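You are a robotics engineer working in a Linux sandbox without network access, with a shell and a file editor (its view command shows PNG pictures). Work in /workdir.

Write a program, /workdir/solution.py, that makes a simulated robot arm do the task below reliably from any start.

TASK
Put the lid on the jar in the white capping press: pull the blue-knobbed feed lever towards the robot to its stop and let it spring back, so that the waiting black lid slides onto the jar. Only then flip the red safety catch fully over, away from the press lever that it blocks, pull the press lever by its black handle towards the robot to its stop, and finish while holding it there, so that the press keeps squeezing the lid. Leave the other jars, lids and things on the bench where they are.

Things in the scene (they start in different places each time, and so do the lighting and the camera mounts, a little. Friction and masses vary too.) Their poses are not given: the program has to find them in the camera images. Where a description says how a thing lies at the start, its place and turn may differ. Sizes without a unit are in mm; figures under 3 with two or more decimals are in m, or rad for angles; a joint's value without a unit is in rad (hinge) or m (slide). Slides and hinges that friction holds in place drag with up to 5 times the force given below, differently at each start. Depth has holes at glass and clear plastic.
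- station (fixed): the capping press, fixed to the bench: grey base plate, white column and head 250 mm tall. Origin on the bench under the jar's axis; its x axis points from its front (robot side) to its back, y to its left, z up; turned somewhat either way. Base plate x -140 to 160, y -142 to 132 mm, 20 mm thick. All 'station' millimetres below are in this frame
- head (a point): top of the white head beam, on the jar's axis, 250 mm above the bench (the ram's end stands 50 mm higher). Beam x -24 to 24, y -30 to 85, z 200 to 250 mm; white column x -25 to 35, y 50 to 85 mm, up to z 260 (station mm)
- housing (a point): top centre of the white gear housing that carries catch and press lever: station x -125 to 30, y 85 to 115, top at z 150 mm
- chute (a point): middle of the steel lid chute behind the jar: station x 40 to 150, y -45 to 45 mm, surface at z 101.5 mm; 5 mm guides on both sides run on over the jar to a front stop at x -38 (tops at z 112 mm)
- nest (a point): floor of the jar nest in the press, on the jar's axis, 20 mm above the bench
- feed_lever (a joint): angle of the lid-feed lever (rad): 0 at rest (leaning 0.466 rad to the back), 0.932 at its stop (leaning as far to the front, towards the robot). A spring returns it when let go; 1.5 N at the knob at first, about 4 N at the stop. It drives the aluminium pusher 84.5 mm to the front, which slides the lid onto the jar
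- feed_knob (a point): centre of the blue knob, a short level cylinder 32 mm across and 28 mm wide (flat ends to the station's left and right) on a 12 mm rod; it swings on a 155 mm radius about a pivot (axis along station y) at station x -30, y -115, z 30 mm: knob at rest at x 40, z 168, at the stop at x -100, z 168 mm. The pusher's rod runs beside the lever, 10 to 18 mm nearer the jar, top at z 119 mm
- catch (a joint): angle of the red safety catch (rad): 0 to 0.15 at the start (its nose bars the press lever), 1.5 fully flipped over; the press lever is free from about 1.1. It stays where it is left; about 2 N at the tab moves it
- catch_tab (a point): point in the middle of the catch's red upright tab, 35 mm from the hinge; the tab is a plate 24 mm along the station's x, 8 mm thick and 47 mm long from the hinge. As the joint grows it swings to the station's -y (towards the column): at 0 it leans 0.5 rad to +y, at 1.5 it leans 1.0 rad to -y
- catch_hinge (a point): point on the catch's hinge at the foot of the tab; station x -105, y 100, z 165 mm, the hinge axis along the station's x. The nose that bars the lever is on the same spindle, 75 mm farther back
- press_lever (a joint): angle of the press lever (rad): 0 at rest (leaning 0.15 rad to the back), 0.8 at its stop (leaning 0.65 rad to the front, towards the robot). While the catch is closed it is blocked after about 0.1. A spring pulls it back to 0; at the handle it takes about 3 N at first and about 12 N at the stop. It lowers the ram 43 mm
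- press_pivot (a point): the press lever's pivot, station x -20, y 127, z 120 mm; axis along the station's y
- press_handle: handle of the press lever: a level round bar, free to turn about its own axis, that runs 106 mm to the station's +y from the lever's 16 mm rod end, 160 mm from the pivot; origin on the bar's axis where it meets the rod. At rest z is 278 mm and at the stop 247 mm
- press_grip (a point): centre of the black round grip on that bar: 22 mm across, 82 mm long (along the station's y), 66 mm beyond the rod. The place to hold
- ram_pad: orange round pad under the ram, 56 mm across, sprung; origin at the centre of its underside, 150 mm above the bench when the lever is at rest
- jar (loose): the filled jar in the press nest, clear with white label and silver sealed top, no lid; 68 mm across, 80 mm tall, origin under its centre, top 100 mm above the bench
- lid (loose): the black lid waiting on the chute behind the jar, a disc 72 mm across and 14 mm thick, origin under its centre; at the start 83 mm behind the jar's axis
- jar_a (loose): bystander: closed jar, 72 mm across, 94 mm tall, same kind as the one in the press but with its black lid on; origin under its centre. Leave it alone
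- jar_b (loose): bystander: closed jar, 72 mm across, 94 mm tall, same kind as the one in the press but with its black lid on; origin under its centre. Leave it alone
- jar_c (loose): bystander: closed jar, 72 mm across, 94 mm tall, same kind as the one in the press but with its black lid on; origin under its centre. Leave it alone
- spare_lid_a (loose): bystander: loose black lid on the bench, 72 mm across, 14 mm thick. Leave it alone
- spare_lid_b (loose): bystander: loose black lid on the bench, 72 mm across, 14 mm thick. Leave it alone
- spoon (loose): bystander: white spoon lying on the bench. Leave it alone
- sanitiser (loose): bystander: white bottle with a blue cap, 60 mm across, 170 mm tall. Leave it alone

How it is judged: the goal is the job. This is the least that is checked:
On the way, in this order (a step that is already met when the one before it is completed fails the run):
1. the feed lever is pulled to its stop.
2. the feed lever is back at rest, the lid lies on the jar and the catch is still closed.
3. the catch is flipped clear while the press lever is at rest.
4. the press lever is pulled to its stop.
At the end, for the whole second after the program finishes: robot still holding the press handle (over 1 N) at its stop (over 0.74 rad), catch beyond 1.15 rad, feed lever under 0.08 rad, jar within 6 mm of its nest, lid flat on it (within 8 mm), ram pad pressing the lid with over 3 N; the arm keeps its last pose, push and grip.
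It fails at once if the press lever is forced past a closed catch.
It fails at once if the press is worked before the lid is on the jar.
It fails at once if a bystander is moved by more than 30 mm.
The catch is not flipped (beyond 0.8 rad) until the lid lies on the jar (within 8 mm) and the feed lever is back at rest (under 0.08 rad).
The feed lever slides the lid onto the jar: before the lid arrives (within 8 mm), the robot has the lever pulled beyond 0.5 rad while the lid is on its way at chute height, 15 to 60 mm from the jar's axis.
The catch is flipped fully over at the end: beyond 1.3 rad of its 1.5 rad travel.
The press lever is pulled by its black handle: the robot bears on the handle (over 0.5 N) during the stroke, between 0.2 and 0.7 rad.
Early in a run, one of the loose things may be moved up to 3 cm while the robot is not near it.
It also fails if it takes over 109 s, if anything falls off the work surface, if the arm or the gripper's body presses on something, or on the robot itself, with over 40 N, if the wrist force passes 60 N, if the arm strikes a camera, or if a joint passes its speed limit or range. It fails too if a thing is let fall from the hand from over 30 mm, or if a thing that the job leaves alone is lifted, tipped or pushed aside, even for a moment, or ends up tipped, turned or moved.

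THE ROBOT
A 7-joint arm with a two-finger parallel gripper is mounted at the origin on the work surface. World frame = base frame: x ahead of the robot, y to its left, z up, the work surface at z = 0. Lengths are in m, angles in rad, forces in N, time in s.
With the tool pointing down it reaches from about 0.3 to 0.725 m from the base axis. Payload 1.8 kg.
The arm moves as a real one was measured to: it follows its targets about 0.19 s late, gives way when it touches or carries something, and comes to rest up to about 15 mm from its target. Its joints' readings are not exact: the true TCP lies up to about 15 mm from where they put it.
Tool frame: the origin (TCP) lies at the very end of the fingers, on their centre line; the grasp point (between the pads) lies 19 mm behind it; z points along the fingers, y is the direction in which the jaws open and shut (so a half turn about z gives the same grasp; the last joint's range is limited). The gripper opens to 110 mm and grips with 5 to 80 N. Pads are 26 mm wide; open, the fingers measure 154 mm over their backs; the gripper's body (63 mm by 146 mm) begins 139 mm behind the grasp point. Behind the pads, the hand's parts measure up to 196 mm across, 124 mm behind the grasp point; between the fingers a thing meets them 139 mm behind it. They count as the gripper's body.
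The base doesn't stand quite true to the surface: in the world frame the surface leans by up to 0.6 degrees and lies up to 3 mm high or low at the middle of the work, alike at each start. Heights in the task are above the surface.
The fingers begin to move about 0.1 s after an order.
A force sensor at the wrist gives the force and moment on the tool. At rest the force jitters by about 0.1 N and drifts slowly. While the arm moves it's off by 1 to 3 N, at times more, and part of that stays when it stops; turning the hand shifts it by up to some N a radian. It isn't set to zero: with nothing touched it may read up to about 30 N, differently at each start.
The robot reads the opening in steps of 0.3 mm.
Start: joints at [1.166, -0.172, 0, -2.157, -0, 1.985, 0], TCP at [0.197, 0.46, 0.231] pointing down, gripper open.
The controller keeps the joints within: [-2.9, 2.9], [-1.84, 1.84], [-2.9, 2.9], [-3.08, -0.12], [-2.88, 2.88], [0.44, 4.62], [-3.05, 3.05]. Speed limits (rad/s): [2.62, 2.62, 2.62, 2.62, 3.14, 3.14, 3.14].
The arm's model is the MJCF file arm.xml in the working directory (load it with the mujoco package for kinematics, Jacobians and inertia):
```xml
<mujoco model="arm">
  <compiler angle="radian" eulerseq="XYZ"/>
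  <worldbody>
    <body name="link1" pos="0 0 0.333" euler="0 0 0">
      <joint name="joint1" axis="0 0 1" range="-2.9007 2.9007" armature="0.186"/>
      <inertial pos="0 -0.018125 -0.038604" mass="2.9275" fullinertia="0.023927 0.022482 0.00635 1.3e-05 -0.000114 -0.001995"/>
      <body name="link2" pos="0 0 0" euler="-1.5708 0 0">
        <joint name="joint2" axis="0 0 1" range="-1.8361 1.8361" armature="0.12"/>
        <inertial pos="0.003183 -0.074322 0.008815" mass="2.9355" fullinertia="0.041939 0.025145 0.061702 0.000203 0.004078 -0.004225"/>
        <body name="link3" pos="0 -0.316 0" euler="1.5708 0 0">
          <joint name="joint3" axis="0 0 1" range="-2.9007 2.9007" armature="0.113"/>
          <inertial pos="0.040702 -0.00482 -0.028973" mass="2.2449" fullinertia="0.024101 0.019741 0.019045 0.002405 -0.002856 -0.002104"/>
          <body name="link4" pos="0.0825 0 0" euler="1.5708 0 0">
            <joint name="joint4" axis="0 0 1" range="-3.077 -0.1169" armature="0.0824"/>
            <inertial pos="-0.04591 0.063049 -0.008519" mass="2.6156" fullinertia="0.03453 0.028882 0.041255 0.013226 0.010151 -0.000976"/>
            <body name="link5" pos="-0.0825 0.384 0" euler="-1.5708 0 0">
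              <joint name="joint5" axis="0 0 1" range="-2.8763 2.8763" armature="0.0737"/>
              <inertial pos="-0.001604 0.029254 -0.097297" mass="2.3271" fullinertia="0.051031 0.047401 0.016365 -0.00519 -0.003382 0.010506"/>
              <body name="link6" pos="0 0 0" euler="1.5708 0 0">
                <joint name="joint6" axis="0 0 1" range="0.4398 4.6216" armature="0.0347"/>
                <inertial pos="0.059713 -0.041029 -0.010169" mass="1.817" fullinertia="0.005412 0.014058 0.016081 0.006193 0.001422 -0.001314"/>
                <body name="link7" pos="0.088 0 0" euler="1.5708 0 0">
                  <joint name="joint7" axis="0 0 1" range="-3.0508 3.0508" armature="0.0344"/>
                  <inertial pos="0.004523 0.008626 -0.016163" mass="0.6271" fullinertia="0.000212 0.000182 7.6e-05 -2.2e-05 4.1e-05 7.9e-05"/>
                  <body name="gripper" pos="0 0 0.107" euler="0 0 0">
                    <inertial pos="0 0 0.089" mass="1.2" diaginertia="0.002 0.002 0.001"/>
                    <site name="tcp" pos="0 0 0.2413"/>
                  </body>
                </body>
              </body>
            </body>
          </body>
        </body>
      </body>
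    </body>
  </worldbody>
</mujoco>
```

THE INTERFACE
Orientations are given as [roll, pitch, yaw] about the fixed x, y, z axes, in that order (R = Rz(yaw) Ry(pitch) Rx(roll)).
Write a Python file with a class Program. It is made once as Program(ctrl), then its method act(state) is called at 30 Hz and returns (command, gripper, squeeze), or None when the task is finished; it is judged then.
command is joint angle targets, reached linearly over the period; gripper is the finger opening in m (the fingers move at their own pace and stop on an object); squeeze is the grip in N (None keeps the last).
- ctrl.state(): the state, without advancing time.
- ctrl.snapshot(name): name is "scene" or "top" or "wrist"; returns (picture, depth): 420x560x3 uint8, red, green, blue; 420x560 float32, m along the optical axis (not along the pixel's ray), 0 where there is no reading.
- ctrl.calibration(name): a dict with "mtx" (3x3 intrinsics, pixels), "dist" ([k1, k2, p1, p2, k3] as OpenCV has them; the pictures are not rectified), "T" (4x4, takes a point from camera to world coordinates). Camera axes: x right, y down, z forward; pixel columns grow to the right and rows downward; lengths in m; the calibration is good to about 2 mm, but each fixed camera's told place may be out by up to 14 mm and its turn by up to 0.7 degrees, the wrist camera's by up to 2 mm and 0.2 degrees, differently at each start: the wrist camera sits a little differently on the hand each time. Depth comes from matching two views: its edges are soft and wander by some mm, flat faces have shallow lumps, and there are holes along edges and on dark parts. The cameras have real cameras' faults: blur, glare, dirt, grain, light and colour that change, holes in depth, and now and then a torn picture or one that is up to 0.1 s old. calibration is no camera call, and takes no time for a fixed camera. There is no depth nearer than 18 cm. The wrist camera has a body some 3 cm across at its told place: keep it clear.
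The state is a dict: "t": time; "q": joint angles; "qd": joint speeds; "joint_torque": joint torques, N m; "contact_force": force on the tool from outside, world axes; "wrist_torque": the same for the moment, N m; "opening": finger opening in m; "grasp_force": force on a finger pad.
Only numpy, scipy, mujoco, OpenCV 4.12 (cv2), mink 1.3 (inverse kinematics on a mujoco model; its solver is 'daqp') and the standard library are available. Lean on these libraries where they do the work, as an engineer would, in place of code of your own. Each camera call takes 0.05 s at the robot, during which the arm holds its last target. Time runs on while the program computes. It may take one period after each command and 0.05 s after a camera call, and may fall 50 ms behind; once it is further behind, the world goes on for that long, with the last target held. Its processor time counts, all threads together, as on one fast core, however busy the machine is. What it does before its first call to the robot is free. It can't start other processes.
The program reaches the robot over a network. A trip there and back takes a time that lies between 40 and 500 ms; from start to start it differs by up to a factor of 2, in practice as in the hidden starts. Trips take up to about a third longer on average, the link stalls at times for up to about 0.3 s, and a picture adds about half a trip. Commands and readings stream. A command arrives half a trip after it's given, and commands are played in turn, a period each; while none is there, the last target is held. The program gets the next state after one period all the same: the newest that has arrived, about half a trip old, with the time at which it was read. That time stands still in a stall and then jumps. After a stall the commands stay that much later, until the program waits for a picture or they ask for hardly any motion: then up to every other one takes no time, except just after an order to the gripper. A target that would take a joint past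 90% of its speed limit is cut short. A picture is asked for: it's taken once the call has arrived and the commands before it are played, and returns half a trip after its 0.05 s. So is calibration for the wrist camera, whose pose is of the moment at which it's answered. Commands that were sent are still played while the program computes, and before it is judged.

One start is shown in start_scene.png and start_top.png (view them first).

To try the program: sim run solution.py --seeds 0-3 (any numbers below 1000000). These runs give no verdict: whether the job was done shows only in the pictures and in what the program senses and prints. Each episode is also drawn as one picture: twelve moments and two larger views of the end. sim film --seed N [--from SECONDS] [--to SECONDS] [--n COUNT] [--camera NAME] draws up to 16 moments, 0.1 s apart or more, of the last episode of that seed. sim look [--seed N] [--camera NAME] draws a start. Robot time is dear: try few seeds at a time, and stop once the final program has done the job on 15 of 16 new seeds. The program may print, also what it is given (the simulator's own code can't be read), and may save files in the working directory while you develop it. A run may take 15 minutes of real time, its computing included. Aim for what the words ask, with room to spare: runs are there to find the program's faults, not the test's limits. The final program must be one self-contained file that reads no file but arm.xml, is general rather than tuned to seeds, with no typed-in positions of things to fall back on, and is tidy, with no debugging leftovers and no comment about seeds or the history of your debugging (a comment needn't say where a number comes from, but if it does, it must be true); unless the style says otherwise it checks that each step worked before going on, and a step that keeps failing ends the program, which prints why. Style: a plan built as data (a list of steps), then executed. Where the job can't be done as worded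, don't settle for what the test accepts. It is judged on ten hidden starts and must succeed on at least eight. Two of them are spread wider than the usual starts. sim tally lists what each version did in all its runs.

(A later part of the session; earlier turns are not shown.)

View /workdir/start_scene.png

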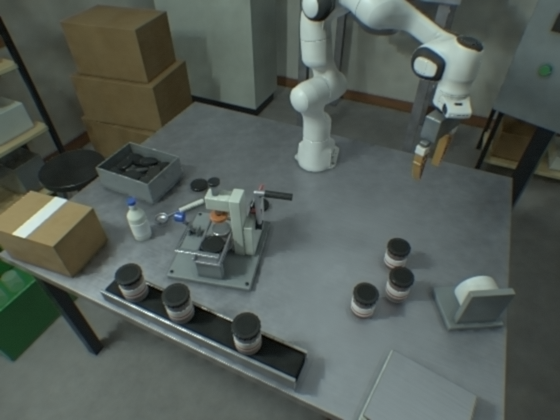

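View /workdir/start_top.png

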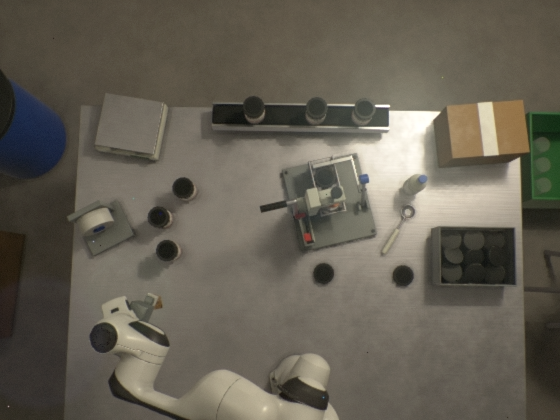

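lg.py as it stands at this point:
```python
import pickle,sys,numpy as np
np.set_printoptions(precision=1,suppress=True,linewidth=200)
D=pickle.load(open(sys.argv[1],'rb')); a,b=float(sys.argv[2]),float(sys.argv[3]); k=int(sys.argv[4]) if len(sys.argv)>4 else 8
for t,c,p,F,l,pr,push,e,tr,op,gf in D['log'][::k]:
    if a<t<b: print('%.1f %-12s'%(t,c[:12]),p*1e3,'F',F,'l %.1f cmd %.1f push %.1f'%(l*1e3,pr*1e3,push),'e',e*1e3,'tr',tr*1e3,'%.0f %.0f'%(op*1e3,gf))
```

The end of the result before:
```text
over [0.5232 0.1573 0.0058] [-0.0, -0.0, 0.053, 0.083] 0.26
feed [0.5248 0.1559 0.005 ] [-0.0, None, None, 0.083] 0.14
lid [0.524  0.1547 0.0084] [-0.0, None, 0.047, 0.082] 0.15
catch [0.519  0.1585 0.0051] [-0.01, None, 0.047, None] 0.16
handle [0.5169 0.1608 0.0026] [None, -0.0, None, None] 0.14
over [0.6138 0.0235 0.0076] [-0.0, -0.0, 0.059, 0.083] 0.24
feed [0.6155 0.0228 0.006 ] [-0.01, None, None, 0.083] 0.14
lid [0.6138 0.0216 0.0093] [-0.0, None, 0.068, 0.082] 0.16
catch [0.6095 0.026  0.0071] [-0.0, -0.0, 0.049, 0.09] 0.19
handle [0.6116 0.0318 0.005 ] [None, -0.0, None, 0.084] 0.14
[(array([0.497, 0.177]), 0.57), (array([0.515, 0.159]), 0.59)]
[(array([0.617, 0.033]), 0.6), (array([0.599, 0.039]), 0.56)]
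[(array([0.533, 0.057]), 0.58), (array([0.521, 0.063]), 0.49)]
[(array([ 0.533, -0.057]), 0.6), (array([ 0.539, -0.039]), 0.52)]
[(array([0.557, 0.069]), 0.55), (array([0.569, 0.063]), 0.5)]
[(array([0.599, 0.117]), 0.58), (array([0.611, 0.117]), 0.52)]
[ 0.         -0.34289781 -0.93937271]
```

```bash
cd /workdir; cat solution.py dbg_tail.py > dbg.py; sim run dbg.py --seeds 2
```

```text
seed 2: ran (106.61 s, 1.18 s of it while the program computed)
  peaks (forces smoothed over 0.04 s; joint_speed as a share of its limit): {'wrist_N': 20.7, 'joint_speed': 0.39}
  printed:
      5.0 s  find the press: at [0.614 0.023] m, both levers at rest
       stop t 21.6 past 1.6 lead 42.0 F [-10.8   2.5  -0.9] err [-0.5 -0.   0.9] trim [-1.   4.8  5. ] tilt 0.15 q4 -2.52
     25.3 s  feed the lid: feed lever at -0.00 rad, lid -2 mm from the jar's axis
       stop t 44.1 past 3.4 lead 55.3 F [  0.4 -12.7 -13.2] err [-2.8 -2.6  2.4] trim [-11.3  -8.4  12.9] tilt 0.10 q4 -2.24
     46.6 s  flip the catch: catch at 1.51 rad
     66.9 s  press and hold, try 1 failed: the lever's stop was not felt
     92.0 s  press and hold, try 2 failed: the lever's stop was not felt
    Stopped: out of time.
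    /workdir/d/r_0.614_0.023.pkl yaw -0.16
seed 2 drawn, picture: /workdir/pics/film_9_2.png
1 run
```

```bash
cd /workdir; python lg.py d/r_0.614_0.023.pkl 9 68 10
```

View /workdir/pics/film_9_2.png

```text
9.6 engage       [  17.7 -129.2  255.1] F [ 0.9  0.7 -0.1] l -83.4 cmd -158.4 push -0.9 e [ -6.1  14.2 -81.9] tr [0. 0. 0.] 1 0
9.9 engage       [  18.8 -129.2  255.3] F [0.9 0.8 0.1] l -83.4 cmd -158.4 push -0.9 e [ -6.1  14.2 -82.2] tr [0. 0. 0.] 1 0
10.3 engage       [  38.5 -124.8  229.3] F [ 1.8  1.3 -1.2] l -99.4 cmd -158.4 push -2.0 e [-10.4   9.8 -58.2] tr [0. 0. 0.] 1 0
10.6 engage       [  65.6 -119.4  189.1] F [0.4 0.4 1.3] l -128.4 cmd -158.4 push 0.1 e [ -9.6   4.4 -25.7] tr [0. 0. 0.] 1 0
10.9 engage       [  71.5 -119.4  194.6] F [ 0.9  0.8 -0.4] l -131.4 cmd -158.4 push -0.9 e [-12.9   4.4 -32.2] tr [0. 0. 0.] 1 0
11.2 engage       [  71.8 -119.4  194.9] F [ 0.1 -0.1  0.1] l -131.4 cmd -158.4 push -0.0 e [-13.    4.4 -32.5] tr [3.6 4.4 4.7] 1 0
11.6 engage       [  71.7 -119.4  194.9] F [ 0.1 -0.   0.1] l -131.4 cmd -158.4 push -0.1 e [-13.    4.4 -32.5] tr [3.6 4.4 4.7] 1 0
11.9 engage       [  72.2 -118.7  187. ] F [ 0.1  0.1 -0.5] l -134.4 cmd -158.4 push -0.3 e [-11.    3.7 -25.7] tr [3.6 4.4 4.7] 1 0
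12.2 engage       [  77.6 -116.7  167.7] F [-0.5 -0.   0.2] l -145.4 cmd -158.4 push 0.5 e [ -5.8   1.7 -11.3] tr [3.6 4.4 4.7] 1 0
12.6 engage       [  81.2 -115.4  153.4] F [-0.1  0.1  0.4] l -155.4 cmd -158.4 push 0.3 e [-0.9  0.4 -1.6] tr [3.6 4.4 4.7] 1 0
12.9 engage       [  81.6 -115.3  152.6] F [ 0.2 -0.1 -0.1] l -155.9 cmd -158.4 push -0.2 e [-0.8  0.3 -1.3] tr [3.6 4.4 4.7] 1 0
13.3 pull_to_stop [  81.7 -115.3  152.6] F [0.  0.1 0.1] l -155.9 cmd -153.5 push 0.0 e [-0.8  0.3 -1.3] tr [3.5 4.4 4.4] 1 0
13.6 pull_to_stop [  81.7 -115.3  152.7] F [0.  0.1 0.1] l -155.9 cmd -140.3 push -0.0 e [-0.8  0.3 -1.3] tr [3.3 4.5 4.2] 1 0
13.9 pull_to_stop [  81.3 -115.2  153.1] F [-0.2  0.1  0.2] l -155.4 cmd -125.3 push 0.3 e [-0.9  0.2 -1.5] tr [3.2 4.5 3.9] 1 0
14.3 pull_to_stop [  71.  -115.   159.2] F [-0.2 -0.1  0.1] l -143.9 cmd -110.3 push 0.2 e [-0.9  0.  -1.8] tr [3.  4.6 3.6] 1 0
14.6 pull_to_stop [  61.4 -115.   165.9] F [-2.3  0.2  0.5] l -132.4 cmd -95.3 push 2.3 e [-1.6  0.  -4. ] tr [2.7 4.6 3. ] 1 1
14.9 pull_to_stop [  49.9 -115.1  171.7] F [-2.8  1.  -0.5] l -119.9 cmd -80.3 push 2.5 e [-1.7  0.1 -5.5] tr [2.4 4.6 2. ] 1 1
15.3 pull_to_stop [  37.3 -115.3  176.6] F [-3.2  0.7 -1.6] l -107.4 cmd -65.3 push 2.7 e [-1.6  0.3 -7. ] tr [2.  4.6 0.8] 1 2
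15.6 pull_to_stop [  23.  -115.3  178.9] F [-3.4  0.3 -2.7] l -93.4 cmd -50.3 push 3.0 e [-0.9  0.3 -6.9] tr [ 1.8  4.7 -0.7] 1 2
15.9 pull_to_stop [   7.7 -115.   176.5] F [-3.5 -0.4 -2.3] l -78.9 cmd -35.3 push 3.4 e [-0.1  0.  -3.1] tr [ 1.7  4.7 -1.7] 1 2
16.3 pull_to_stop [  -8.8 -114.9  172.5] F [-3.6  0.2 -2. ] l -62.4 cmd -20.4 push 3.7 e [-0.  -0.1  0.7] tr [ 1.7  4.7 -1.9] 1 2
16.6 pull_to_stop [ -23.5 -115.   169.1] F [-3.7  0.5 -2.4] l -47.4 cmd -9.5 push 4.0 e [-0.4 -0.   2.3] tr [ 1.6  4.7 -1.5] 1 2
16.8 pull_to_stop [ -31.8 -115.   166.7] F [-3.2  0.4 -2.1] l -38.4 cmd -3.0 push 3.6 e [-0.7 -0.   3.1] tr [ 1.5  4.7 -0.9] 1 2
17.3 pull_to_stop [ -45.6 -115.   162.1] F [-3.2  0.1 -1.9] l -23.4 cmd 0.9 push 3.6 e [-1.3  0.   3.9] tr [ 1.3  4.7 -0.2] 1 2
17.6 pull_to_stop [ -50.5 -115.   160.4] F [-3.5  0.  -1.9] l -18.4 cmd 4.2 push 4.0 e [-1.4  0.   3.8] tr [1.  4.7 0.6] 1 2
17.9 pull_to_stop [ -54.3 -115.1  159.4] F [-3.4  0.4 -1.9] l -14.4 cmd 7.6 push 3.9 e [-1.3  0.1  3.3] tr [0.8 4.7 1.3] 1 2
18.3 pull_to_stop [ -57.7 -115.1  158.5] F [-3.8  0.7 -1.9] l -10.9 cmd 10.9 push 4.2 e [-1.2  0.1  2.9] tr [0.5 4.7 1.9] 1 2
18.6 pull_to_stop [ -61.  -115.1  157.6] F [-3.6  0.8 -1.5] l -7.4 cmd 14.2 push 3.9 e [-1.1  0.1  2.5] tr [0.3 4.7 2.5] 1 2
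18.9 pull_to_stop [ -64.  -115.1  156.6] F [-3.9  1.2 -1.4] l -3.9 cmd 17.6 push 4.1 e [-1.   0.1  2.1] tr [0.1 4.7 2.9] 1 2
19.3 pull_to_stop [ -67.2 -115.1  155.6] F [-3.8  1.6 -1.4] l -0.4 cmd 20.9 push 4.0 e [-0.8  0.1  1.7] tr [-0.1  4.8  3.3] 1 2
19.6 pull_to_stop [ -69.1 -115.1  154.9] F [-4.6  1.8 -1.1] l 1.6 cmd 24.2 push 4.6 e [-0.7  0.1  1.5] tr [-0.3  4.8  3.6] 1 2
19.9 pull_to_stop [ -69.2 -115.1  155. ] F [-5.5  2.2 -1.1] l 1.6 cmd 27.6 push 5.5 e [-0.7  0.1  1.3] tr [-0.4  4.8  3.9] 1 3
20.2 pull_to_stop [ -69.3 -115.   155.1] F [-6.7  2.4 -1. ] l 1.6 cmd 30.9 push 6.4 e [-0.6  0.   1.3] tr [-0.5  4.8  4.2] 1 3
20.6 pull_to_stop [ -69.4 -115.   155.1] F [-7.7  2.4 -1. ] l 1.6 cmd 34.2 push 7.4 e [-0.6  0.   1.2] tr [-0.7  4.8  4.4] 1 4
20.9 pull_to_stop [ -69.5 -115.   155.2] F [-8.7  2.5 -1. ] l 1.6 cmd 37.6 push 8.3 e [-0.5  0.   1.1] tr [-0.8  4.8  4.6] 1 4
21.3 pull_to_stop [ -69.6 -115.   155.2] F [-9.7  2.4 -1. ] l 1.6 cmd 40.9 push 9.2 e [-0.5  0.   1. ] tr [-0.9  4.8  4.8] 1 5
21.6 hold         [ -69.7 -115.   155.3] F [-10.9   2.5  -0.9] l 1.6 cmd 43.6 push 10.2 e [-0.4  0.   0.9] tr [-1.   4.8  5. ] 1 5
21.9 hold         [ -69.8 -115.   155.4] F [-12.1   2.7  -1. ] l 2.1 cmd 43.9 push 11.3 e [-0.4 -0.   0.8] tr [-1.1  4.8  5.2] 1 6
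22.3 hold         [ -69.9 -115.   155.4] F [-13.    2.6  -0.8] l 2.1 cmd 43.9 push 12.0 e [-0.4 -0.   0.7] tr [-1.1  4.8  5.2] 1 6
22.6 hold         [ -69.9 -115.   155.4] F [-13.1   2.6  -0.8] l 2.1 cmd 43.9 push 12.1 e [-0.4 -0.   0.7] tr [-1.1  4.8  5.2] 1 6
22.9 wait         [ -69.9 -115.   155.4] F [-13.    2.6  -0.7] l 2.1 cmd 43.9 push 12.0 e [-0.4 -0.   0.7] tr [-1.1  4.8  5.2] 1 6
23.3 wait         [ -72.6 -114.9  154.7] F [-9.4  1.7 -2.5] l 4.6 cmd 43.9 push 9.5 e [-0.1 -0.1  0.3] tr [-1.1  4.8  5.2] 36 0
23.6 wait         [-101.9 -114.4  135.9] F [0.2 0.  0.5] l 39.1 cmd 43.9 push -0.4 e [-1.9 -0.6  3.8] tr [-1.1  4.8  5.2] 60 0
23.9 go           [-101.8 -114.4  137.6] F [-0.1  0.1 -0.1] l 38.1 cmd 43.9 push 0.1 e [-1.2 -0.6  2.5] tr [-1.1  4.8  5.2] 60 0
24.2 go           [-101.9 -114.5  137.8] F [-0.1  0.   0. ] l 38.6 cmd 43.9 push 0.1 e [-1.1 -0.5  2.3] tr [-1.1  4.8  5.2] 60 0
24.6 look         [ -96.5 -117.6  185.4] F [-0.2  0.2  0.9] l 12.6 cmd 43.9 push -0.2 e [ 16.7   2.6 -33.9] tr [-1.1  4.8  5.2] 60 0
24.9 look         [ -85.8 -125.7  249.1] F [-0.1 -0.2 -1.8] l -16.4 cmd 43.9 push 0.7 e [ 31.9  10.7 -85.6] tr [-1.1  4.8  5.2] 25 0
25.3 prepare      [ -88.5 -123.5  246.1] F [-0.  -0.   0.3] l -13.9 cmd 43.9 push -0.1 e [ 32.5   8.5 -83.4] tr [-1.1  4.8  5.2] 1 0
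26.5 go           [ -88.5 -123.5  245.8] F [-0.   0.   0.2] l 59.9 cmd -71.1 push -0.2 e [ -16.5  137.4 -127.5] tr [0. 0. 0.] 1 0
26.9 go           [ -89.3 -119.7  245.5] F [-0.1  1.4 -0. ] l 59.9 cmd -71.1 push -0.9 e [ -15.7  135.2 -125.4] tr [0. 0. 0.] 1 0
27.2 go           [-101.5  -54.9  248.4] F [-0.8  0.4  1. ] l 43.9 cmd -71.1 push -1.0 e [ -3.5 101.8 -94.4] tr [0. 0. 0.] 1 0
27.5 go           [-119.8   35.   258.5] F [ 0.2 -0.3  0.5] l -7.6 cmd -71.1 push 0.0 e [ 14.8  46.4 -68.2] tr [0. 0. 0.] 1 0
27.9 look         [-127.9   99.9  262.4] F [ 0.5 -0.4  0.1] l -26.1 cmd -71.1 push 0.4 e [ 22.9   0.5 -66. ] tr [0. 0. 0.] 1 0
28.2 look         [-124.2  114.5  261.7] F [-0.1 -0.5 -0. ] l -31.1 cmd -71.1 push 0.5 e [ 19.2  -9.6 -65.7] tr [0. 0. 0.] 1 0
29.4 engage       [-117.3  109.1  263.3] F [-0.1 -0.1 -0.2] l -29.1 cmd -71.1 push 0.1 e [ 12.3  -5.9 -67. ] tr [0. 0. 0.] 1 0
29.8 engage       [-117.3  109.1  263.3] F [-0.  -0.2 -0.1] l -29.1 cmd -71.1 push 0.1 e [ 12.3  -5.9 -67. ] tr [0. 0. 0.] 1 0
30.1 engage       [-119.6  124.5  250. ] F [-0.1  1.4 -0.7] l -42.6 cmd -71.1 push -1.5 e [ 14.6  -8.6 -55.7] tr [0. 0. 0.] 1 0
30.4 engage       [-118.9  154.5  219.9] F [ 0.1 -0.8  0.9] l -70.1 cmd -71.1 push 1.1 e [ 13.9 -12.4 -34.6] tr [0. 0. 0.] 1 0
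30.6 engage       [-116.2  155.9  220.6] F [ 0.2 -0.  -0.1] l -71.1 cmd -71.1 push -0.0 e [ 11.2 -12.8 -35.6] tr [0. 0. 0.] 1 0
31.1 engage       [-114.7  157.   222.5] F [-0.2 -0.   0.1] l -71.1 cmd -71.1 push 0.0 e [  9.7 -13.6 -37.6] tr [5.2 1.4 4.6] 1 0
31.5 engage       [-114.6  156.8  222.5] F [-0.1 -0.   0. ] l -71.1 cmd -71.1 push 0.0 e [  9.6 -13.5 -37.6] tr [5.2 1.4 4.6] 1 0
31.8 engage       [-111.4  154.4  214.8] F [-0.1 -0.1 -0.5] l -71.1 cmd -71.1 push -0.1 e [  6.4 -10.8 -30. ] tr [5.2 1.4 4.6] 1 0
32.1 engage       [-106.9  148.6  196. ] F [-0.1 -0.1  0.3] l -71.1 cmd -71.1 push 0.2 e [  1.9  -4.1 -11.5] tr [5.2 1.4 4.6] 1 0
32.5 engage       [-105.3  145.8  188.3] F [-0.2 -0.2  0.1] l -71.1 cmd -71.1 push 0.2 e [ 0.3 -1.4 -3.8] tr [5.2 1.4 4.6] 1 0
32.8 engage       [-105.1  145.9  188.3] F [-0.1 -0.1 -0. ] l -71.1 cmd -71.1 push 0.1 e [ 0.1 -1.4 -3.9] tr [ 5.3 -1.6  1.2] 1 0
33.1 engage       [-105.1  146.   188.4] F [-0.1 -0.1 -0.1] l -71.1 cmd -71.1 push 0.0 e [ 0.1 -1.4 -3.9] tr [ 5.3 -1.6  1.2] 1 0
33.5 engage       [-104.9  145.4  187.3] F [-0.1 -0.2 -0.1] l -71.1 cmd -71.1 push 0.1 e [-0.1 -1.  -2.8] tr [ 5.3 -1.6  1.2] 1 0
33.8 engage       [-104.7  143.6  185. ] F [-0.1  0.  -0.1] l -71.1 cmd -71.1 push -0.1 e [-0.3 -0.1 -0.2] tr [ 5.3 -1.6  1.2] 1 0
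34.1 pull_to_stop [-104.7  143.6  185. ] F [ 0. -0. -0.] l -71.1 cmd -70.6 push 0.0 e [-0.3 -0.1 -0.2] tr [ 5.3 -1.6  1.2] 1 0
34.5 pull_to_stop [-104.7  143.6  185. ] F [ 0.1 -0.   0. ] l -71.1 cmd -65.1 push 0.0 e [-0.3 -0.1 -0.2] tr [ 5.2 -1.6  1.2] 1 0
34.8 pull_to_stop [-104.   142.2  184.9] F [ 0.1 -0.1  0.2] l -70.6 cmd -59.1 push 0.1 e [-1.   0.1  0.4] tr [ 5.1 -1.6  1.2] 1 0
35.1 pull_to_stop [-102.5  138.5  184.4] F [ 0.2 -0.   0.3] l -67.1 cmd -53.1 push 0.1 e [-2.5  0.7  2. ] tr [ 4.8 -1.5  1.4] 1 0
35.5 pull_to_stop [-101.7  133.3  185.5] F [ 0.2 -0.4  0.1] l -61.6 cmd -47.1 push 0.4 e [-3.3  1.   2.7] tr [ 4.1 -1.3  2. ] 1 0
35.8 pull_to_stop [-102.2  127.9  188.2] F [-0.1 -0.3  0.3] l -55.6 cmd -41.1 push 0.4 e [-2.8  0.7  2. ] tr [ 3.5 -1.2  2.4] 1 0
36.1 pull_to_stop [-102.   127.2  189.9] F [ 0.2 -2.3  0.8] l -54.6 cmd -35.1 push 2.5 e [-3.   0.3  0.7] tr [ 2.9 -1.1  2.7] 1 1
36.5 pull_to_stop [-101.8  126.8  190.4] F [ 0.5 -4.3  1.5] l -54.1 cmd -29.1 push 4.5 e [-3.2  0.1  0.4] tr [ 2.3 -1.1  2.7] 1 2
36.8 pull_to_stop [-101.8  123.8  191.9] F [ 0.4 -5.   0.9] l -50.6 cmd -23.1 push 5.0 e [-3.2 -0.  -0. ] tr [ 1.6 -1.   2.8] 1 2
37.1 pull_to_stop [-101.7  118.6  194. ] F [-0.2 -5.1  0.3] l -45.1 cmd -17.1 push 4.9 e [-3.3 -0.1 -0.2] tr [ 1.  -1.1  2.8] 1 2
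37.5 pull_to_stop [-101.6  113.3  195.4] F [-0.1 -5.3 -0.7] l -39.6 cmd -11.1 push 5.1 e [-3.4 -0.1 -0.6] tr [ 0.3 -1.1  2.7] 1 2
37.6 pull_to_stop [-101.5  111.1  195.7] F [-0.6 -4.9 -1.5] l -37.6 cmd -5.1 push 4.6 e [-3.5 -0.1 -0.7] tr [-0.4 -1.1  2.5] 1 3
38.1 pull_to_stop [-101.4  103.3  196.2] F [-0.8 -4.6 -3. ] l -29.6 cmd -0.4 push 4.2 e [-3.6  0.   0. ] tr [-1.1 -1.1  2.5] 1 3
38.4 pull_to_stop [-101.7   98.7  194.6] F [-0.7 -4.7 -3.6] l -25.1 cmd 3.0 push 4.9 e [-3.3 -0.1  1.7] tr [-1.8 -1.1  2.6] 1 3
38.8 pull_to_stop [-102.    97.8  193.2] F [-0.4 -5.7 -4.7] l -24.1 cmd 6.3 push 6.0 e [-3.  -0.2  3.1] tr [-2.4 -1.1  3.2] 1 3
39.1 pull_to_stop [-102.2   96.8  192. ] F [-0.6 -6.  -5.3] l -22.6 cmd 9.7 push 6.6 e [-2.8 -0.5  4.2] tr [-3.  -1.2  3.9] 1 4
39.5 pull_to_stop [-102.2   94.6  191.2] F [-0.6 -6.  -5.9] l -20.1 cmd 13.0 push 7.0 e [-2.8 -0.9  4.5] tr [-3.6 -1.4  4.8] 1 4
39.8 pull_to_stop [-102.2   91.   190.2] F [-0.9 -5.5 -5.9] l -15.6 cmd 16.3 push 7.2 e [-2.8 -1.6  4.4] tr [-4.1 -1.6  5.7] 1 4
40.1 pull_to_stop [-102.2   87.1  188.5] F [-0.7 -5.  -5.9] l -10.6 cmd 19.7 push 7.2 e [-2.8 -2.2  4. ] tr [-4.7 -2.   6.5] 1 4
40.5 pull_to_stop [-102.2   83.8  186.5] F [-1.4 -4.9 -5.4] l -6.1 cmd 23.0 push 7.1 e [-2.8 -2.7  3.6] tr [-5.3 -2.5  7.3] 1 4
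40.8 pull_to_stop [-102.2   81.   184.4] F [-1.5 -4.9 -5.3] l -2.1 cmd 26.3 push 7.2 e [-2.8 -2.9  3. ] tr [-5.8 -3.1  7.9] 1 4
41.1 pull_to_stop [-102.2   78.9  182.5] F [-1.7 -5.  -4.8] l 0.9 cmd 29.7 push 6.9 e [-2.8 -2.9  2.7] tr [-6.4 -3.7  8.5] 1 3
41.5 pull_to_stop [-102.2   77.9  181.5] F [-1.6 -5.7 -5.3] l 2.4 cmd 33.0 push 7.7 e [-2.8 -2.9  2.7] tr [-7.  -4.2  9. ] 1 4
41.8 pull_to_stop [-102.2   77.7  181.5] F [-1.3 -6.7 -6.5] l 2.4 cmd 36.3 push 9.3 e [-2.8 -2.8  2.6] tr [-7.5 -4.8  9.6] 1 5
42.1 pull_to_stop [-102.2   77.6  181.4] F [-1.  -7.7 -7.5] l 2.9 cmd 39.7 push 10.7 e [-2.8 -2.8  2.6] tr [-8.1 -5.4 10.1] 1 5
42.5 pull_to_stop [-102.2   77.4  181.3] F [-0.8 -8.5 -8.6] l 2.9 cmd 43.0 push 12.1 e [-2.8 -2.8  2.6] tr [-8.7 -5.9 10.6] 1 6
42.8 pull_to_stop [-102.2   77.3  181.2] F [-0.5 -9.5 -9.5] l 2.9 cmd 46.3 push 13.4 e [-2.8 -2.7  2.5] tr [-9.2 -6.5 11.1] 1 7
43.1 pull_to_stop [-102.2   77.1  181.2] F [ -0.3 -10.4 -10.6] l 3.4 cmd 49.7 push 14.8 e [-2.8 -2.7  2.5] tr [-9.8 -7.  11.6] 1 7
43.4 pull_to_stop [-102.2   77.   181.1] F [ -0.  -11.3 -11.4] l 3.4 cmd 53.0 push 16.0 e [-2.8 -2.6  2.5] tr [-10.4  -7.5  12.1] 1 8
43.8 pull_to_stop [-102.2   76.9  181. ] F [  0.2 -12.2 -12.5] l 3.4 cmd 56.3 push 17.5 e [-2.8 -2.6  2.4] tr [-10.9  -8.1  12.6] 1 9
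44.1 back_along_p [-102.2   76.7  180.9] F [  0.4 -12.9 -13.5] l 3.4 cmd 54.7 push 18.7 e [-2.8 -2.6  2.4] tr [-11.3  -8.4  12.9] 1 9
44.4 back_along_p [-102.2   76.6  180.9] F [  0.8 -13.9 -14.5] l 3.9 cmd 41.3 push 20.0 e [-2.8 -2.5  2.4] tr [-11.3  -8.4  12.9] 1 10
44.8 rise         [-102.3   76.8  181.1] F [ -0.  -13.1 -12.9] l 3.4 cmd 38.7 push 18.4 e [-2.7 -2.5  2.4] tr [-11.3  -8.4  12.9] 1 9
45.1 go           [-102.3   77.3  181.5] F [ -1.1 -10.3  -9.8] l 2.9 cmd 38.7 push 14.2 e [-2.7 -2.6  2.4] tr [-11.3  -8.4  12.9] 1 7
45.5 go           [-112.5   56.9  200. ] F [ 0.8 -1.   1.1] l 2.9 cmd 38.7 push -0.1 e [  7.5  17.6 -16.3] tr [-11.3  -8.4  12.9] 1 0
45.8 look         [-111.6   48.9  244.3] F [ 0.1  1.4 -0.5] l -8.6 cmd 38.7 push -0.9 e [  6.6  33.7 -53.1] tr [-11.3  -8.4  12.9] 1 0
46.1 look         [-119.6   98.3  265.8] F [ 0.9 -0.7 -0.6] l -26.1 cmd 38.7 push 0.7 e [ 14.6   0.5 -69.4] tr [-11.3  -8.4  12.9] 1 0
46.5 look         [-118.2  108.   266. ] F [-0.1  0.1  0.3] l -29.1 cmd 38.7 push -0.0 e [ 13.2  -6.1 -69.6] tr [-11.3  -8.4  12.9] 1 0
47.7 rise         [-118.   107.6  266.2] F [ 0.  -0.1  0.2] l -28.6 cmd 38.7 push 0.1 e [ 13.   -5.1 -69.9] tr [-11.3  -8.4  12.9] 1 0
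48.0 prepare      [-118.1  107.2  267.2] F [ 0.1 -0.1  0.8] l -28.6 cmd 38.7 push 0.2 e [ 13.1  -5.2 -70.9] tr [-11.3  -8.4  12.9] 1 0
48.3 hover        [-113.4  105.1  320.3] F [0.3 0.3 0. ] l -35.5 cmd -128.0 push -0.3 e [ 34.7  87.9 -76.4] tr [0. 0. 0.] 1 0
48.7 hover        [-112.   108.2  343.1] F [ 0.2 -0.1 -0.1] l -42.0 cmd -128.0 push -0.2 e [ 39.3  84.8 -96.7] tr [0. 0. 0.] 66 0
49.0 hover        [-106.8  121.   343.1] F [ 0.3 -0.5  0.3] l -45.5 cmd -128.0 push -0.4 e [ 36.7  72.  -95.6] tr [0. 0. 0.] 70 0
49.3 hover        [-84.6 143.2 339.8] F [-0.3 -0.4 -0. ] l -57.5 cmd -128.0 push 0.3 e [ 26.4  49.8 -88.1] tr [0. 0. 0.] 70 0
49.7 hover        [-54.  166.3 338.8] F [-1.  -1.  -0.2] l -76.0 cmd -128.0 push 1.0 e [ 14.6  26.7 -82.8] tr [0. 0. 0.] 70 0
50.0 look         [-31.  179.8 339. ] F [-0.9 -0.3  0. ] l -91.5 cmd -128.0 push 0.9 e [  6.1  13.2 -81.1] tr [0. 0. 0.] 70 0
50.3 look         [-21.4 187.3 340.9] F [-0.9 -0.2 -0.3] l -97.5 cmd -128.0 push 0.9 e [  3.4   5.7 -82.6] tr [0. 0. 0.] 70 0
50.7 look         [-20.5 188.6 340.7] F [-0.8 -0.6  0.2] l -98.5 cmd -128.0 push 0.8 e [  2.7   4.4 -82.4] tr [0. 0. 0.] 70 0
51.9 engage       [-21.1 187.6 341.2] F [-0.7 -0.8  0.2] l -98.0 cmd -128.0 push 0.7 e [  2.9   5.4 -82.9] tr [0. 0. 0.] 70 0
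52.2 engage       [-20.9 187.8 340.8] F [-0.7 -0.7 -0.1] l -98.0 cmd -128.0 push 0.7 e [  2.9   5.2 -82.6] tr [0. 0. 0.] 70 0
52.6 engage       [-12.7 189.3 318.1] F [-0.5 -0.6  0.1] l -103.5 cmd -128.0 push 0.5 e [  0.4   3.7 -59.7] tr [0. 0. 0.] 70 0
52.9 engage       [ -7.8 189.4 304.3] F [-0.6 -0.5  0.3] l -107.5 cmd -128.0 push 0.6 e [ -1.    3.6 -45.9] tr [0. 0. 0.] 70 0
53.2 engage       [ -7.5 189.7 304.5] F [ 0.1 -0.  -0.1] l -107.5 cmd -128.0 push -0.1 e [ -1.    3.3 -46.2] tr [0.4 3.3 3.8] 70 0
53.6 engage       [ -7.4 189.7 304.5] F [ 0.1 -0.   0.1] l -107.5 cmd -128.0 push -0.1 e [ -1.    3.3 -46.2] tr [0.4 3.3 3.8] 70 0
53.9 engage       [ -6.1 190.5 301.9] F [ 0.1 -0.3 -0.2] l -108.5 cmd -128.0 push -0.1 e [ -1.2   2.5 -43.6] tr [0.4 3.3 3.8] 70 0
54.2 engage       [  0.1 191.9 283.2] F [0.3 0.1 0.1] l -114.5 cmd -128.0 push -0.3 e [ -1.6   1.1 -25.2] tr [0.4 3.3 3.8] 70 0
54.6 engage       [  7.  193.7 264.6] F [ 0.4 -0.2  0.4] l -122.5 cmd -128.0 push -0.3 e [-0.8 -0.7 -7.3] tr [0.4 3.3 3.8] 70 0
54.9 engage       [  9.4 194.5 258.5] F [ 0.1 -0.1  0.2] l -125.5 cmd -128.0 push -0.1 e [-0.2 -1.5 -1.6] tr [0.4 3.3 3.8] 70 0
55.2 grip_handle  [  9.6 194.6 258.6] F [-0.  0. -0.] l -125.5 cmd -128.0 push 0.0 e [-0.2 -1.6 -1.7] tr [0.4 3.3 3.8] 70 0
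55.6 grip_handle  [  9.6 194.6 258.6] F [-0. -0.  0.] l -125.5 cmd -128.0 push 0.0 e [-0.2 -1.6 -1.7] tr [0.4 3.3 3.8] 70 0
55.9 grip_handle  [  8.8 194.7 258.2] F [ 3.6  1.3 -2.3] l -125.0 cmd -128.0 push -3.8 e [-0.2 -1.7 -1.2] tr [0.4 3.3 3.8] 19 50
56.2 grip_handle  [  8.8 194.7 258.2] F [ 3.5  0.9 -2.1] l -125.0 cmd -128.0 push -3.7 e [-0.2 -1.7 -1.2] tr [0.4 3.3 3.8] 19 50
56.6 grip_handle  [  8.8 194.7 258.2] F [ 3.5  0.9 -2.1] l -125.0 cmd -128.0 push -3.7 e [-0.2 -1.7 -1.2] tr [0.4 3.3 3.8] 19 50
56.9 pull_to_stop [  8.8 194.7 258.2] F [ 3.5  1.  -2.1] l -125.0 cmd -125.5 push -3.8 e [-0.2 -1.7 -1.2] tr [0.4 3.3 3.8] 19 50
57.2 pull_to_stop [  8.8 194.7 258.2] F [ 3.5  1.  -2.1] l -125.0 cmd -115.2 push -3.8 e [-0.2 -1.7 -1.2] tr [0.4 3.3 3.8] 19 50
57.6 pull_to_stop [  8.4 194.7 258.2] F [ 0.7  0.2 -1.3] l -124.5 cmd -103.6 push -0.9 e [-0.1 -1.7 -1.1] tr [0.4 3.3 3.8] 19 50
57.9 pull_to_stop [  5.9 194.8 258.7] F [-2.8  0.6 -0.3] l -122.0 cmd -91.9 push 2.7 e [-0.2 -1.8 -1.3] tr [0.4 3.3 3.8] 19 50
58.2 pull_to_stop [ -4.9 194.7 259.9] F [-3.2  0.8 -0. ] l -111.0 cmd -80.2 push 3.2 e [-0.1 -1.7 -1.6] tr [0.4 3.3 3.8] 19 50
58.6 pull_to_stop [-15.9 194.6 260.3] F [-3.7  1.3 -0.9] l -100.5 cmd -68.6 push 3.7 e [ 0.  -1.6 -2. ] tr [0.4 3.3 3.8] 19 50
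58.9 pull_to_stop [-26.2 194.4 260.1] F [-3.6  0.8 -1.3] l -90.0 cmd -56.9 push 3.7 e [ 0.2 -1.4 -2.3] tr [0.4 3.3 3.8] 19 50
59.2 pull_to_stop [-36.1 194.3 259.3] F [-3.9  1.2 -1.7] l -80.5 cmd -45.2 push 4.1 e [ 0.4 -1.3 -2.6] tr [0.4 3.3 3.8] 19 50
59.6 pull_to_stop [-47.5 194.1 257.5] F [-4.3  1.4 -2.7] l -69.0 cmd -33.6 push 4.8 e [ 0.7 -1.1 -2.9] tr [0.4 3.3 3.8] 19 50
59.9 pull_to_stop [-57.6 193.9 255.3] F [-4.5  1.8 -3.3] l -59.0 cmd -21.9 push 5.3 e [ 0.9 -0.9 -3.2] tr [0.4 3.3 3.8] 19 50
60.2 pull_to_stop [-67.3 193.8 252.4] F [-4.3  1.8 -4.2] l -49.0 cmd -10.9 push 5.5 e [ 1.2 -0.8 -3.4] tr [0.4 3.3 3.8] 19 50
60.5 pull_to_stop [-76.5 193.6 249.1] F [-4.2  1.7 -5.1] l -39.5 cmd -3.9 push 5.9 e [ 1.5 -0.6 -3.6] tr [0.4 3.3 3.8] 19 50
60.9 pull_to_stop [-85.3 193.4 245.3] F [-4.2  2.  -5.7] l -30.0 cmd 0.4 push 6.3 e [ 1.9 -0.4 -3.7] tr [0.4 3.3 3.8] 19 50
61.2 pull_to_stop [-90.4 193.3 242.9] F [-4.   2.  -5.9] l -24.5 cmd 3.7 push 6.3 e [ 2.1 -0.3 -3.8] tr [0.4 3.3 3.8] 19 50
61.6 pull_to_stop [-93.6 193.3 241.2] F [-3.9  2.1 -6.4] l -21.0 cmd 7.0 push 6.6 e [ 2.2 -0.3 -3.8] tr [0.4 3.3 3.8] 19 50
61.9 pull_to_stop [-95.9 193.2 239.9] F [-3.8  2.1 -6.7] l -18.5 cmd 10.4 push 6.7 e [ 2.3 -0.2 -3.9] tr [0.4 3.3 3.8] 19 50
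62.2 pull_to_stop [-96.2 193.3 239.8] F [-4.8  2.2 -7.1] l -18.0 cmd 13.7 push 7.8 e [ 2.3 -0.3 -3.9] tr [0.4 3.3 3.8] 19 50
62.6 pull_to_stop [-97.7 193.2 238.9] F [-5.   2.2 -7.4] l -16.5 cmd 17.0 push 8.1 e [ 2.4 -0.2 -3.9] tr [0.4 3.3 3.8] 19 50
62.9 pull_to_stop [-99.4 193.2 238. ] F [-5.4  2.2 -7.7] l -14.5 cmd 20.4 push 8.7 e [ 2.5 -0.2 -3.9] tr [0.4 3.3 3.8] 19 50
63.2 pull_to_stop [-101.3  193.2  236.8] F [-5.5  2.3 -8.2] l -12.5 cmd 23.7 push 9.1 e [ 2.5 -0.2 -3.9] tr [0.4 3.3 3.8] 19 50
63.6 pull_to_stop [-102.9  193.2  235.8] F [-6.   2.4 -8.4] l -10.5 cmd 27.0 push 9.7 e [ 2.6 -0.2 -3.9] tr [0.4 3.3 3.8] 19 50
63.9 pull_to_stop [-104.6  193.1  234.7] F [-6.1  2.5 -8.6] l -8.5 cmd 30.4 push 9.9 e [ 2.7 -0.1 -3.9] tr [0.4 3.3 3.8] 19 50
64.2 pull_to_stop [-106.4  193.1  233.6] F [-6.3  2.5 -8.8] l -6.5 cmd 33.7 push 10.2 e [ 2.8 -0.1 -4. ] tr [0.4 3.3 3.8] 19 50
64.5 pull_to_stop [-108.2  193.1  232.4] F [-6.7  2.7 -9.1] l -4.5 cmd 37.0 push 10.7 e [ 2.8 -0.1 -4. ] tr [0.4 3.3 3.8] 19 50
64.9 pull_to_stop [-110.   193.1  231.2] F [-7.   2.5 -9.4] l -2.5 cmd 40.4 push 11.2 e [ 2.9 -0.1 -4. ] tr [0.4 3.3 3.8] 19 50
65.2 pull_to_stop [-111.7  193.   229.9] F [-7.2  2.8 -9.4] l -0.5 cmd 43.7 push 11.4 e [ 3. -0. -4.] tr [0.4 3.3 3.8] 19 50
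65.6 pull_to_stop [-113.4  193.   228.7] F [-7.5  2.8 -9.6] l 2.0 cmd 47.0 push 11.8 e [ 3. -0. -4.] tr [0.4 3.3 3.8] 19 50
65.9 pull_to_stop [-113.7  193.1  228.5] F [ -8.6   2.8 -10.2] l 2.0 cmd 50.4 push 13.0 e [ 3.  -0.1 -4. ] tr [0.4 3.3 3.8] 19 50
66.2 pull_to_stop [-113.7  193.1  228.5] F [ -9.6   2.9 -10.5] l 2.0 cmd 53.7 push 13.9 e [ 3.  -0.1 -4. ] tr [0.4 3.3 3.8] 19 50
66.6 pull_to_stop [-113.8  193.1  228.4] F [-10.6   3.  -10.9] l 2.5 cmd 57.0 push 15.0 e [ 3.  -0.1 -4. ] tr [0.4 3.3 3.8] 19 50
66.9 back_along_p [-113.8  193.2  228.4] F [-11.5   3.1 -11.5] l 2.5 cmd 58.7 push 16.0 e [ 3.  -0.2 -4. ] tr [0.4 3.3 3.8] 19 50
67.2 back_along_p [-113.9  193.2  228.4] F [-12.4   3.2 -11.8] l 2.5 cmd 45.4 push 17.0 e [ 3.  -0.2 -4. ] tr [0.4 3.3 3.8] 19 50
67.6 back_along_p [-113.7  193.1  228.6] F [-11.3   1.9 -10.8] l 2.0 cmd 32.0 push 15.5 e [ 3.  -0.1 -4. ] tr [0.4 3.3 3.8] 19 50
67.9 back_along_p [-112.9  193.1  229.3] F [-9.1  0.6 -7. ] l 1.0 cmd 18.7 push 11.5 e [ 3.1 -0.1 -4.1] tr [0.4 3.3 3.8] 19 50
```

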